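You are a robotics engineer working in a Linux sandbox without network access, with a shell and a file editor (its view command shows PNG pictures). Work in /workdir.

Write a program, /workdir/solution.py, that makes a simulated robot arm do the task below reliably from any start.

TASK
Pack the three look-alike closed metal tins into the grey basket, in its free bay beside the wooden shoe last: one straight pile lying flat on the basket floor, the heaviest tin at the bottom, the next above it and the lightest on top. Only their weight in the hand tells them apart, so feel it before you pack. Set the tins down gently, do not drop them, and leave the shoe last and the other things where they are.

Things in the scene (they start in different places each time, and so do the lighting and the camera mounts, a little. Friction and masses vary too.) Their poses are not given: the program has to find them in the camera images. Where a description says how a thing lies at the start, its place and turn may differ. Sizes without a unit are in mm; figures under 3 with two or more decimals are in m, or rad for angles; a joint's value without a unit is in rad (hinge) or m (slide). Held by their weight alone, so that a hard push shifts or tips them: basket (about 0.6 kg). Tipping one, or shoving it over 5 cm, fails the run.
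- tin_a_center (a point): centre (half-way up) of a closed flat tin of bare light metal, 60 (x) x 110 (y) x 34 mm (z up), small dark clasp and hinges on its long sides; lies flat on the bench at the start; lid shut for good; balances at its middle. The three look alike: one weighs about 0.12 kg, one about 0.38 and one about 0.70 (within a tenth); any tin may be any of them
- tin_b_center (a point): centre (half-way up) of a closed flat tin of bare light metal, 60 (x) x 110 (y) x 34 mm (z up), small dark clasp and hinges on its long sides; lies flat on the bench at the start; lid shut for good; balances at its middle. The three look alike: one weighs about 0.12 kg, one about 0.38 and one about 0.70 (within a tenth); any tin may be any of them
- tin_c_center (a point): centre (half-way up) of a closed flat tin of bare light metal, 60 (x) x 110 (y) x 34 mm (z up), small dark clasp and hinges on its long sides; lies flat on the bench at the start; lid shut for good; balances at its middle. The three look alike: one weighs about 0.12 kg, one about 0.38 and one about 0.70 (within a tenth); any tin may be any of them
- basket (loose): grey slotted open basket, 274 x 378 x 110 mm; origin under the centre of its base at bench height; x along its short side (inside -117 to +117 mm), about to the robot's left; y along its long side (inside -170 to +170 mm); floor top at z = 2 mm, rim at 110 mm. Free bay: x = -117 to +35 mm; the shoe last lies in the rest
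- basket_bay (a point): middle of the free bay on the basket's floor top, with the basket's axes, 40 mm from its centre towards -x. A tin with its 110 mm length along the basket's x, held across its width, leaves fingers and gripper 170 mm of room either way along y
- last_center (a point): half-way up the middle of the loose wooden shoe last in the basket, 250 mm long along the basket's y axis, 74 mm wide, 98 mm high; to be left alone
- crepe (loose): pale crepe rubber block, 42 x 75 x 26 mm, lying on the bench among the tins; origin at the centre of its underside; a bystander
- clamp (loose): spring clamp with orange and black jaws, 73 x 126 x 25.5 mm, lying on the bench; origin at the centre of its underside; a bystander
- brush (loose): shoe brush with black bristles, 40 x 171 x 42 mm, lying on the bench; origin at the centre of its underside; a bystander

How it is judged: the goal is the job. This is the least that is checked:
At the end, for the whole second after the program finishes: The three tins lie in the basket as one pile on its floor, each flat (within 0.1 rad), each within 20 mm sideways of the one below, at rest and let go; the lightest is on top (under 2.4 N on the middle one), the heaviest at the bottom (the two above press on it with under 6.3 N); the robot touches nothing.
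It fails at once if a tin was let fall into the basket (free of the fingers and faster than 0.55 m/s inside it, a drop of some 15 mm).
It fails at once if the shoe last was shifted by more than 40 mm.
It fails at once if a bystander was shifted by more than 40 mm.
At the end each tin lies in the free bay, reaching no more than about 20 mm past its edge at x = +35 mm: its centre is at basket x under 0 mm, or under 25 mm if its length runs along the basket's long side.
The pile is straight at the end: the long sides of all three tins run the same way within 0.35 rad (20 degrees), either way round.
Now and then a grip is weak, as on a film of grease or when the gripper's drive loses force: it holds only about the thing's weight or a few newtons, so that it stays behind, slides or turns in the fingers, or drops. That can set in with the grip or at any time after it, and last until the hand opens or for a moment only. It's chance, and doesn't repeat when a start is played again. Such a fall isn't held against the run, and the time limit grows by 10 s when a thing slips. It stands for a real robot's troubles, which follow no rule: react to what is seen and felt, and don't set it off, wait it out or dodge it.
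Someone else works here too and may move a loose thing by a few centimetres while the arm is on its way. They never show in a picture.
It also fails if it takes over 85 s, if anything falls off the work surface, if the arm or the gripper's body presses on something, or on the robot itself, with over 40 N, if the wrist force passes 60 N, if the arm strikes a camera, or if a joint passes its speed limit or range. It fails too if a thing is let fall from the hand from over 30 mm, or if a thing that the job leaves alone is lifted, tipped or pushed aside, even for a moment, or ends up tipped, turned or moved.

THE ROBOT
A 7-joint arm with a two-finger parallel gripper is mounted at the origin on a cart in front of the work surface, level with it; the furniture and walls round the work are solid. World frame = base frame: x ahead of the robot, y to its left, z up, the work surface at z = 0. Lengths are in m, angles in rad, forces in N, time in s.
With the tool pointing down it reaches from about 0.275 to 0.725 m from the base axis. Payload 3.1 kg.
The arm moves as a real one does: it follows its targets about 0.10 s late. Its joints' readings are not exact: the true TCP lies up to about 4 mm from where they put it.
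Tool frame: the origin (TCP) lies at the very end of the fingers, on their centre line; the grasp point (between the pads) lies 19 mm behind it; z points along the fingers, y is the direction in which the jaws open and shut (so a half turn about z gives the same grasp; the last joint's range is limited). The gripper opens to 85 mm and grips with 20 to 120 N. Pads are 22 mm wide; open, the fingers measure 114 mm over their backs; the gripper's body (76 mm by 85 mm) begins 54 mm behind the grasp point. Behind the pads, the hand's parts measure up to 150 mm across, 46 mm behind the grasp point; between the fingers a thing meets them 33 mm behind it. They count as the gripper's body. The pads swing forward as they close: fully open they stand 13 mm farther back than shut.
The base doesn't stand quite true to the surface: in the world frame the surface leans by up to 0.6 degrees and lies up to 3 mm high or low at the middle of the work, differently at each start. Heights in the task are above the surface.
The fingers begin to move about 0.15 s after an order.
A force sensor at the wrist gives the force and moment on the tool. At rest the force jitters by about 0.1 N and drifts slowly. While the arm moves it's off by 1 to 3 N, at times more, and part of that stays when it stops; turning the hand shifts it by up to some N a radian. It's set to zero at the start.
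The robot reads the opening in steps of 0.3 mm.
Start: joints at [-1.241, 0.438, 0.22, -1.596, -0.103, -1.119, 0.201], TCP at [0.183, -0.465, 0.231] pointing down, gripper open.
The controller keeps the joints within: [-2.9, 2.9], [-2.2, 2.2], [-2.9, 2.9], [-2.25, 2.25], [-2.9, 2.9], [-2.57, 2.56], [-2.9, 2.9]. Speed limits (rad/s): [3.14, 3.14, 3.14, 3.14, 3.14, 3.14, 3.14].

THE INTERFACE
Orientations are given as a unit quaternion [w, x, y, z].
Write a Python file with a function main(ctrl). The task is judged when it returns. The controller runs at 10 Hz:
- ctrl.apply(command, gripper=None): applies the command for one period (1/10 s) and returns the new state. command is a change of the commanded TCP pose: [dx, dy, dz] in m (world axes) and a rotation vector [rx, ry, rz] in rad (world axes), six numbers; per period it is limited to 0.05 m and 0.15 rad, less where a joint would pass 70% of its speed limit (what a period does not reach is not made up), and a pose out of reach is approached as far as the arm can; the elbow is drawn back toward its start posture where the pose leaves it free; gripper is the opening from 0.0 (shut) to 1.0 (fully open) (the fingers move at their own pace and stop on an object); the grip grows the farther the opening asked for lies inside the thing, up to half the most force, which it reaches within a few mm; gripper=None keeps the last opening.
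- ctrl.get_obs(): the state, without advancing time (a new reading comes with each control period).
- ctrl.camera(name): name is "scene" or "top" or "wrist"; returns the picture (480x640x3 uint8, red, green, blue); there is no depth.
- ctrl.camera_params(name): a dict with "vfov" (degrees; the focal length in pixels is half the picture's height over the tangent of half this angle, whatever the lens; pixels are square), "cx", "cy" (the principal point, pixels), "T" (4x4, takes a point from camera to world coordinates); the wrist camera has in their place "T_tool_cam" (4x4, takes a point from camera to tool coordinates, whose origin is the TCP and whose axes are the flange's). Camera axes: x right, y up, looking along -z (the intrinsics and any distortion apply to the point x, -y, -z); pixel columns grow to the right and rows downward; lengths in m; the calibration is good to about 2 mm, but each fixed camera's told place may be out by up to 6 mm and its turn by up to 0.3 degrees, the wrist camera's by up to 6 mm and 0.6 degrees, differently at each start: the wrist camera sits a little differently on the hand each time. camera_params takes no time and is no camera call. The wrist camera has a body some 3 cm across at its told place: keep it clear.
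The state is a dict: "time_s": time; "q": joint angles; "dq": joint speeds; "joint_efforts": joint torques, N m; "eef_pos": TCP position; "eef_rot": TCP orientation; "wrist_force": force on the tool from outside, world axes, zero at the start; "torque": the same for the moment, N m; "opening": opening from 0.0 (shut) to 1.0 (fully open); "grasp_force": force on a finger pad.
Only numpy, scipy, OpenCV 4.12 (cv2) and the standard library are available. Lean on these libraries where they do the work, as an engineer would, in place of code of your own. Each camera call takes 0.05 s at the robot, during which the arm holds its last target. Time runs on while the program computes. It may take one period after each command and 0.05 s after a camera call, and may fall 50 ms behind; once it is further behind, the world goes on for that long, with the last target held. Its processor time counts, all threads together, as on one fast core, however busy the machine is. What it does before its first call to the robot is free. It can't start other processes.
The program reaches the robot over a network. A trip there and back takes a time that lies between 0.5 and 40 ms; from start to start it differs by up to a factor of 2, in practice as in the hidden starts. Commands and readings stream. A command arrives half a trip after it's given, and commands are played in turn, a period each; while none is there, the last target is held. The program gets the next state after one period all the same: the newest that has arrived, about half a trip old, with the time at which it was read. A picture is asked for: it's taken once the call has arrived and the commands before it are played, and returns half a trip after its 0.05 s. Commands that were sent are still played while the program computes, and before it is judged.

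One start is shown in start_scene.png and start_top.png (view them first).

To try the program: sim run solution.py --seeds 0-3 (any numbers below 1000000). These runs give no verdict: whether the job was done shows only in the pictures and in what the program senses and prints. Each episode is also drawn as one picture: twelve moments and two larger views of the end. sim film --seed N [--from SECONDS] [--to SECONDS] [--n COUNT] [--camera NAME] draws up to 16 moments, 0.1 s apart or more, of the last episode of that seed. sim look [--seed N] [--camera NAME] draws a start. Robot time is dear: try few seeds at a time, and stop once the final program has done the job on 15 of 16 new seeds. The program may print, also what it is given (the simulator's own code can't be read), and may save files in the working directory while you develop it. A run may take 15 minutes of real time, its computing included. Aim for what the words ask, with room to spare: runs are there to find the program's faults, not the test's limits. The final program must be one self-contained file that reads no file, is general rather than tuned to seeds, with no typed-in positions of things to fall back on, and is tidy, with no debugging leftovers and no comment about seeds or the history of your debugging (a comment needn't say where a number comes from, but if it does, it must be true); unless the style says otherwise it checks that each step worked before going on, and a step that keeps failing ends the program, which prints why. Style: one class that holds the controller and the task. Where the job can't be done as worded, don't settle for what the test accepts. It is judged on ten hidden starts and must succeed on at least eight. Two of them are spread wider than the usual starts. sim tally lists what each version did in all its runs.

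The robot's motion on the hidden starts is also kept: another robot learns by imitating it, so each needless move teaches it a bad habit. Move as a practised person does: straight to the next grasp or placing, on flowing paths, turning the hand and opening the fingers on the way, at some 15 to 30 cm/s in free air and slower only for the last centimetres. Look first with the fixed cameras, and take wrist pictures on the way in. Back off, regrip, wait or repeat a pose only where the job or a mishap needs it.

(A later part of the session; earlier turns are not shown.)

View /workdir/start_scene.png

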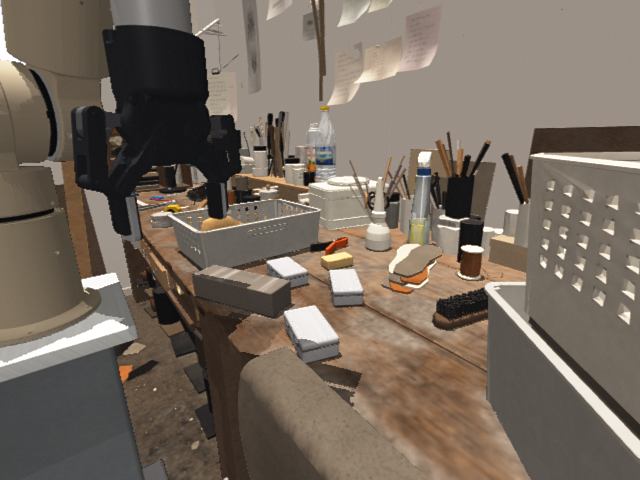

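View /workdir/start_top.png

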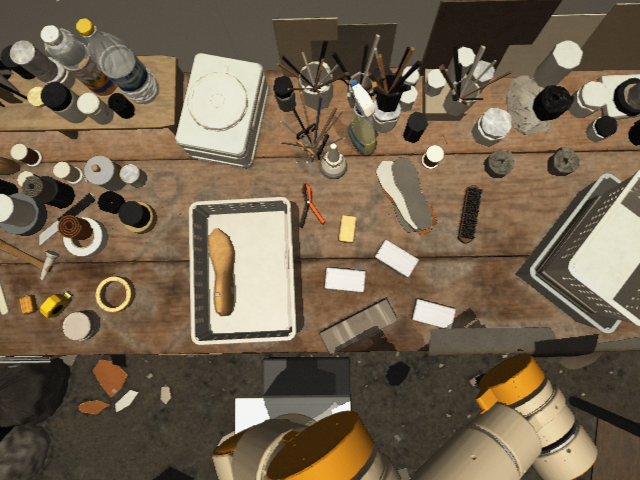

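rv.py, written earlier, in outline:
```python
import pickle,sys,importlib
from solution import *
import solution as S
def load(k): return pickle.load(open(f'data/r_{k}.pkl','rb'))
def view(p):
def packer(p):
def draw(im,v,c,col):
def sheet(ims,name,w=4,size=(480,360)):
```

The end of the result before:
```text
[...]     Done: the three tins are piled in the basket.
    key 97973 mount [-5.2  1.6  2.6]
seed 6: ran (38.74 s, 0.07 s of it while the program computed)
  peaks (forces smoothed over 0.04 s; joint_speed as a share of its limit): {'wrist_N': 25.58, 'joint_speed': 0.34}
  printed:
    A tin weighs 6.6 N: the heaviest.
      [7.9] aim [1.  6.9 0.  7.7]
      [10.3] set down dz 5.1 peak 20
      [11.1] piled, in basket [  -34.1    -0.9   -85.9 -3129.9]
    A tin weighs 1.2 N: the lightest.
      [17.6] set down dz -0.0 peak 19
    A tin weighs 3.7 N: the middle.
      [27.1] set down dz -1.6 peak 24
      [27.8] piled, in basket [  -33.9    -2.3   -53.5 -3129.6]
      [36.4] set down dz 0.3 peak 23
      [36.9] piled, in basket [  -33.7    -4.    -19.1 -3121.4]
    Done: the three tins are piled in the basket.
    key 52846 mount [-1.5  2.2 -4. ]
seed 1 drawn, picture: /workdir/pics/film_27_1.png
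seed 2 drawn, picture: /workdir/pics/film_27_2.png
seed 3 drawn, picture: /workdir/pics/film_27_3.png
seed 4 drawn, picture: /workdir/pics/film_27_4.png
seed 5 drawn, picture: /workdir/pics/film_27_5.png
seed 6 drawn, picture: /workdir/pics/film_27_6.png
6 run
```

```bash
cd /workdir; cat > t8.py <<'E'
from rv import *
import glob
ims=[]
log,pics=load(59515)
for p in [p for p in pics if p['n']=='wrist'][-4:]:
    v=view(p); s=packer(p); ims.append(p['im']); print(s.tin_blue)
for p in [p for p in pics if p['n']=='wrist'][-4:]:
    v=view(p); s=packer(p);ims.append(cv2.cvtColor((np.nan_to_num(s.tin_field(v),nan=.3)*255).astype(np.uint8),cv2.COLOR_GRAY2RGB))
sheet(ims,'a')
for f in sorted(glob.glob('data/r_*.pkl')):
    log,pics=pickle.load(open(f,'rb'))
    P=[p for p in pics if p['n']=='wrist' and p['tag']=='pack' and p['held'] is None]
    for p in P[:3:2]:
        v=view(p); s=packer(p); t=min(p['tins'],key=lambda t:distance(t,p['hand']))
        m=silhouette(v,[box(t,TIN*.8)]); fl=silhouette(v,[box(compose(t,[0,y,-.017-.034*len(p['pile']),0,0,0]),np.array([.09,.04,0])) for y in (.09,-.09)])&~s.hand_mask(v)
        gr=v.rgb[...,1]/v.rgb[...,0]
        print(f,'est %.3f'%s.tin_blue['wrist'],'tin',np.percentile(v.blue[m],[10,50,90])*100,'floor',np.percentile(v.blue[fl],[10,50,90])*100,'G/R',np.median(gr[m]).round(3),np.median(gr[fl]).round(3), 'rgb',np.percentile(v.rgb[m],90,axis=0),np.percentile(v.rgb[fl],90,axis=0))
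trace(load(97973)[0],2.3,6.8)
E
python3 t8.py
```

View /workdir/pics/a.png

```text
{'top': np.float64(0.9849708676338196), 'wrist': np.float32(0.98241276)}
{'top': np.float64(0.9849708676338196), 'wrist': np.float32(0.98241276)}
{'top': np.float64(0.9849708676338196), 'wrist': np.float32(0.98241276)}
{'top': np.float64(0.9849708676338196), 'wrist': np.float32(0.98241276)}
data/r_34884.pkl est 0.978 tin [94.7 95.3 95.7] floor [87.9 88.4 88.8] G/R 0.988 0.959 rgb [181. 178. 172.] [194. 186. 172.]
data/r_34884.pkl est 0.978 tin [94.8 95.4 95.8] floor [87.9 88.4 88.9] G/R 0.988 0.959 rgb [178. 176. 170.] [193. 186. 171.]
data/r_52846.pkl est 1.023 tin [101.3 102.4 103.1] floor [97.9 98.6 99.3] G/R 0.976 1.017 rgb [193. 194. 195.] [174. 177. 173.]
data/r_52846.pkl est 1.023 tin [101.3 102.5 103.2] floor [98.  98.6 99.2] G/R 0.975 1.017 rgb [189. 191. 192.] [173. 176. 171.]
data/r_53353.pkl est 0.998 tin [99.1 99.4 99.7] floor [95.3 95.6 96.1] G/R 0.995 0.995 rgb [227. 226. 226.] [185. 185. 177.]
data/r_53353.pkl est 0.998 tin [ 99.2  99.6 100. ] floor [95.4 95.7 96.2] G/R 0.995 0.995 rgb [219. 217. 218.] [195. 194. 186.]
data/r_59515.pkl est 0.982 tin [97.4 98.3 99.3] floor [94.7 96.1 97.2] G/R 0.966 1.0 rgb [247. 243. 245.] [231. 231. 225.]
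data/r_85942.pkl est 1.034 tin [103.  103.7 104.4] floor [95.7 96.3 96.9] G/R 0.966 1.0 rgb [195. 189. 201.] [208. 207. 200.]
data/r_85942.pkl est 1.034 tin [102.9 103.8 104.5] floor [95.7 96.4 96.9] G/R 0.965 0.995 rgb [207. 200. 213.] [210. 209. 203.]
data/r_95805.pkl est 1.056 tin [104.6 106.1 107. ] floor [ 99.1  99.7 100.6] G/R 1.024 1.017 rgb [208. 212. 217.] [196. 199. 194.]
data/r_95805.pkl est 1.056 tin [105.2 106.5 107.2] floor [ 99.1  99.8 100.6] G/R 1.03 1.015 rgb [102. 104. 107.] [207. 209. 206.]
data/r_97973.pkl est 0.966 tin [96.  97.7 98.2] floor [91.6 92.4 95.4] G/R 0.957 0.987 rgb [239. 232. 235.] [239. 237. 228.]
data/r_97973.pkl est 0.966 tin [95.8 96.5 97.4] floor [91.1 92.  94.2] G/R 0.942 0.986 rgb [230. 219. 224.] [235. 232. 221.]
 2.32 pick     [ 487.5 -353.6   42.8] e [ 0.3 -2.2 12.4] F [-0.1 -0.2  0.3] T [ 2.6 -1.4  0.3] op 74.9/75 gf 0
 2.42 pick     [ 487.5 -353.6   31.2] e [ 2.1 -3.  16.1] F [-0.  -1.2  0.8] T [-1.9 -3.1  1. ] op 74.9/75 gf 0
 2.52 pick     [ 487.5 -353.6   19.6] e [ 0.8 -1.6 15.2] F [ 0.1 -0.3 -0. ] T [ 0.6 -0.4 -0. ] op 74.9/75 gf 0
 2.62 pick     [ 487.5 -353.6   10.1] e [-0.2 -0.5 11.8] F [0.4 0.1 0. ] T [-1.4 -1.4 -2.6] op 74.9/75 gf 0
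 2.72 pick     [ 487.5 -353.6    4.1] e [-0.4 -0.1  7.5] F [ 0.2 -0.1 -0.2] T [-0.5 -1.3 -0.7] op 74.9/75 gf 0
 2.82 pick     [ 487.5 -353.6    1.6] e [-0.6 -0.1  3.4] F [ 0.6 -0.4  0.1] T [-1.  -1.3 -0.2] op 74.9/75 gf 0
 2.92 pick     [ 487.5 -353.6    1.2] e [-0.4 -0.1  0.9] F [ 0.5 -0.3 -0.4] T [-0.7 -1.7 -0. ] op 74.9/64 gf 0
 3.02 pick     [ 487.5 -353.6    1.2] e [0.4 0.4 0.6] F [ 0.5 -0.1  0. ] T [ 0.5 -3.1 -1.5] op 73.6/61 gf 0
 3.12 pick     [ 487.5 -353.6    1.2] e [0.6 0.9 0.2] F [-0.1 -0.3 -0.3] T [-0.2  1.3  1.5] op 62.7/58 gf 0
 3.22 pick     [ 487.5 -353.6    1.2] e [ 0.9  1.5 -0. ] F [1.6 0.1 4.1] T [ 4.8  3.8 -0.7] op 59.6/55 gf 3
 3.32 pick     [ 487.5 -353.6    1.2] e [1.5 1.  0.3] F [ 1.3 -0.4  5. ] T [12.3 -5.2 -1.4] op 58.9/46 gf 64
 3.42 pick     [ 487.5 -353.6    1.2] e [1.1 0.6 0.3] F [ 0.8  1.4 12.3] T [45.6 12.  -2.2] op 58.9/46 gf 64
 3.52 weigh    [ 487.5 -353.6    1.4] e [1.1 0.6 0.1] F [ 0.6  2.3 15.7] T [60.5 22.  -3.3] op 58.9/46 gf 65
 3.62 weigh    [ 487.5 -353.6    2.6] e [ 1.1  0.6 -1.2] F [-0.2  3.  19.6] T [70.8 31.5 -4.5] op 58.9/46 gf 65
 3.72 weigh    [ 487.5 -353.6    5.4] e [ 1.1  0.6 -3.9] F [-0.6  2.3 19.9] T [62.5 43.7 -4. ] op 58.9/46 gf 66
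 3.82 weigh    [ 487.5 -353.6    9.2] e [ 0.8  1.  -7.6] F [ 0.2 -0.3 -1.5] T [-4.9  1.2 -0.2] op 58.9/46 gf 64
 3.92 weigh    [ 487.5 -353.6   13. ] e [-0.3  1.9 -8.5] F [ 0.   0.  -2.2] T [ 4.2  3.  -1.8] op 58.9/46 gf 64
 4.02 weigh    [ 487.5 -353.6   15.7] e [-0.1  0.5 -5.4] F [ 0.8  0.  -1.2] T [ 0.5 -0.   0.5] op 58.9/46 gf 64
 4.12 weigh    [ 487.5 -353.6   17. ] e [ 0.2 -0.5 -2.1] F [ 0.   0.  -1.1] T [ 0.7  1.4 -0.9] op 58.9/46 gf 64
 4.22 weigh    [ 487.5 -353.6   17.2] e [ 0.2 -0.7 -0.2] F [ 0.5 -0.4 -0.9] T [-0.6 -0.8 -1. ] op 58.9/46 gf 64
 4.32 weigh    [ 487.5 -353.6   17.2] e [-0.3 -0.2 -0.1] F [-0.  -0.3 -1.6] T [ 1.4  0.3 -1.3] op 58.9/46 gf 64
 4.42 weigh    [ 487.5 -353.6   17.2] e [-0.5 -0.  -0.2] F [ 0.4  0.  -1.1] T [ 1.  -2.1  0.7] op 58.9/46 gf 64
 4.52 weigh    [ 487.5 -353.6   17.2] e [-0.5 -0.3 -0. ] F [ 0.3 -0.2 -1.1] T [ 0.7 -0.8 -0.3] op 58.9/46 gf 64
 4.62 weigh    [ 487.5 -353.6   17.2] e [-0.5 -0.3  0.1] F [ 0.4  0.  -1.1] T [-0.9 -2.1 -1.5] op 58.9/46 gf 64
 4.80 set_down [ 487.5 -353.5   16.7] e [-0.5 -0.5  0.7] F [ 0.3 -0.1 -1.4] T [-0.  -2.  -1.4] op 58.9/46 gf 64
 4.90 set_down [ 487.6 -353.4   14.3] e [-0.6 -0.6  3. ] F [ 0.3  0.  -1.2] T [ 1.8 -1.8 -1.2] op 58.9/46 gf 64
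 5.00 set_down [ 487.7 -353.1   10. ] e [-1.1 -1.   7.2] F [ 0.1  0.1 -1.2] T [ 1.9 -2.  -0.2] op 58.9/46 gf 64
 5.10 set_down [ 487.8 -352.8    6.2] e [ 0.4 -2.3  9.4] F [ 1.   0.4 -0.5] T [-3.9 -6.4  0.3] op 58.9/46 gf 64
 5.20 set_down [ 487.8 -352.7    4.6] e [-0.3 -1.4  5.2] F [ 0.3 -0.1 -1.4] T [ 1.6 -1.8 -0.6] op 58.9/46 gf 64
 5.30 set_down [ 487.8 -352.7    3.5] e [-1.1 -0.6  2.3] F [ 0.5 -0.2 -2. ] T [ 0.6 -0.6  0.1] op 58.9/46 gf 64
 5.40 set_down [ 487.8 -352.7    2.5] e [-0.8 -0.9  2. ] F [ 0.3 -0.1 -1.8] T [ 0.8 -2.3 -1.1] op 58.9/46 gf 64
 5.50 set_down [ 487.8 -352.7    1.5] e [-0.6 -1.1  2. ] F [ 0.4 -0.1 -1.2] T [-1.3 -0.6  0.1] op 58.9/46 gf 64
 5.60 set_down [ 487.8 -352.7    0.5] e [-0.7 -1.1  1.9] F [ 0.6 -0.3 -1.4] T [-1.7 -2.1 -1.3] op 58.9/46 gf 64
 5.70 set_down [ 487.8 -352.7   -0.5] e [-0.6 -1.2  2. ] F [ 2.  -1.1  0.1] T [  0.2 -15.4  -0.6] op 58.9/46 gf 65
 5.80 set_down [ 487.8 -352.7   -1.5] e [-0.5 -1.5  3. ] F [-0.8  2.1 17.1] T [73.  58.4 -3.6] op 58.9/46 gf 67
 5.90 set_down [ 487.8 -352.7    1.5] e [-0.3 -1.8 -0. ] F [-1.4  2.9 23.3] T [101.5  83.6  -4.6] op 58.9/75 gf 67
 6.00 set_down [ 487.8 -352.7    1.5] e [ 0.1 -1.8 -0.3] F [ 2.9 -1.9  0.9] T [-11.2 -24.9  -0.2] op 60.1/75 gf 0
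 6.10 set_down [ 487.8 -352.7    1.5] e [-0.5  0.5 -1.8] F [-0.2  0.4 -0.1] T [ 2.   1.7 -2.1] op 73.6/75 gf 0
 6.20 pick     [ 487.8 -352.7    2.1] e [-0.5  0.6 -2.6] F [-0.4 -0.3 -0.6] T [ 0.   3.  -1.3] op 74.9/75 gf 0
 6.30 pick     [ 487.8 -352.7    6.6] e [ 0.3  0.7 -6.5] F [ 0.4 -0.6  0.1] T [-2.6 -4.  -0.6] op 74.9/75 gf 0
 6.40 pick     [ 487.8 -352.7   16.9] e [ -0.9   1.1 -13.9] F [ 0.1  0.1 -1.4] T [ 1.6  0.2 -1.9] op 74.9/75 gf 0
 6.50 pick     [ 487.8 -352.7   32.7] e [ -1.5  -0.6 -19.5] F [ 1.2 -0.9 -1.1] T [-1.9 -3.3 -0.6] op 74.9/75 gf 0
 6.60 pick     [ 487.9 -352.6   51.3] e [ -2.   -0.4 -22.5] F [ 0.4  0.3 -0.9] T [-0.6 -1.1 -1. ] op 74.9/75 gf 0
 6.70 pick     [ 489.3 -350.1   68.6] e [ -4.3  -2.2 -21.8] F [-0.3  0.6  0.8] T [ 0.6  0.8 -2.1] op 74.9/75 gf 0
 6.80 pick     [ 493.9 -341.6   81.4] e [ -7.8  -9.7 -16.3] F [-0.6 -0.9  0.1] T [-4.4  0.7 -2.3] op 74.9/75 gf 0
```

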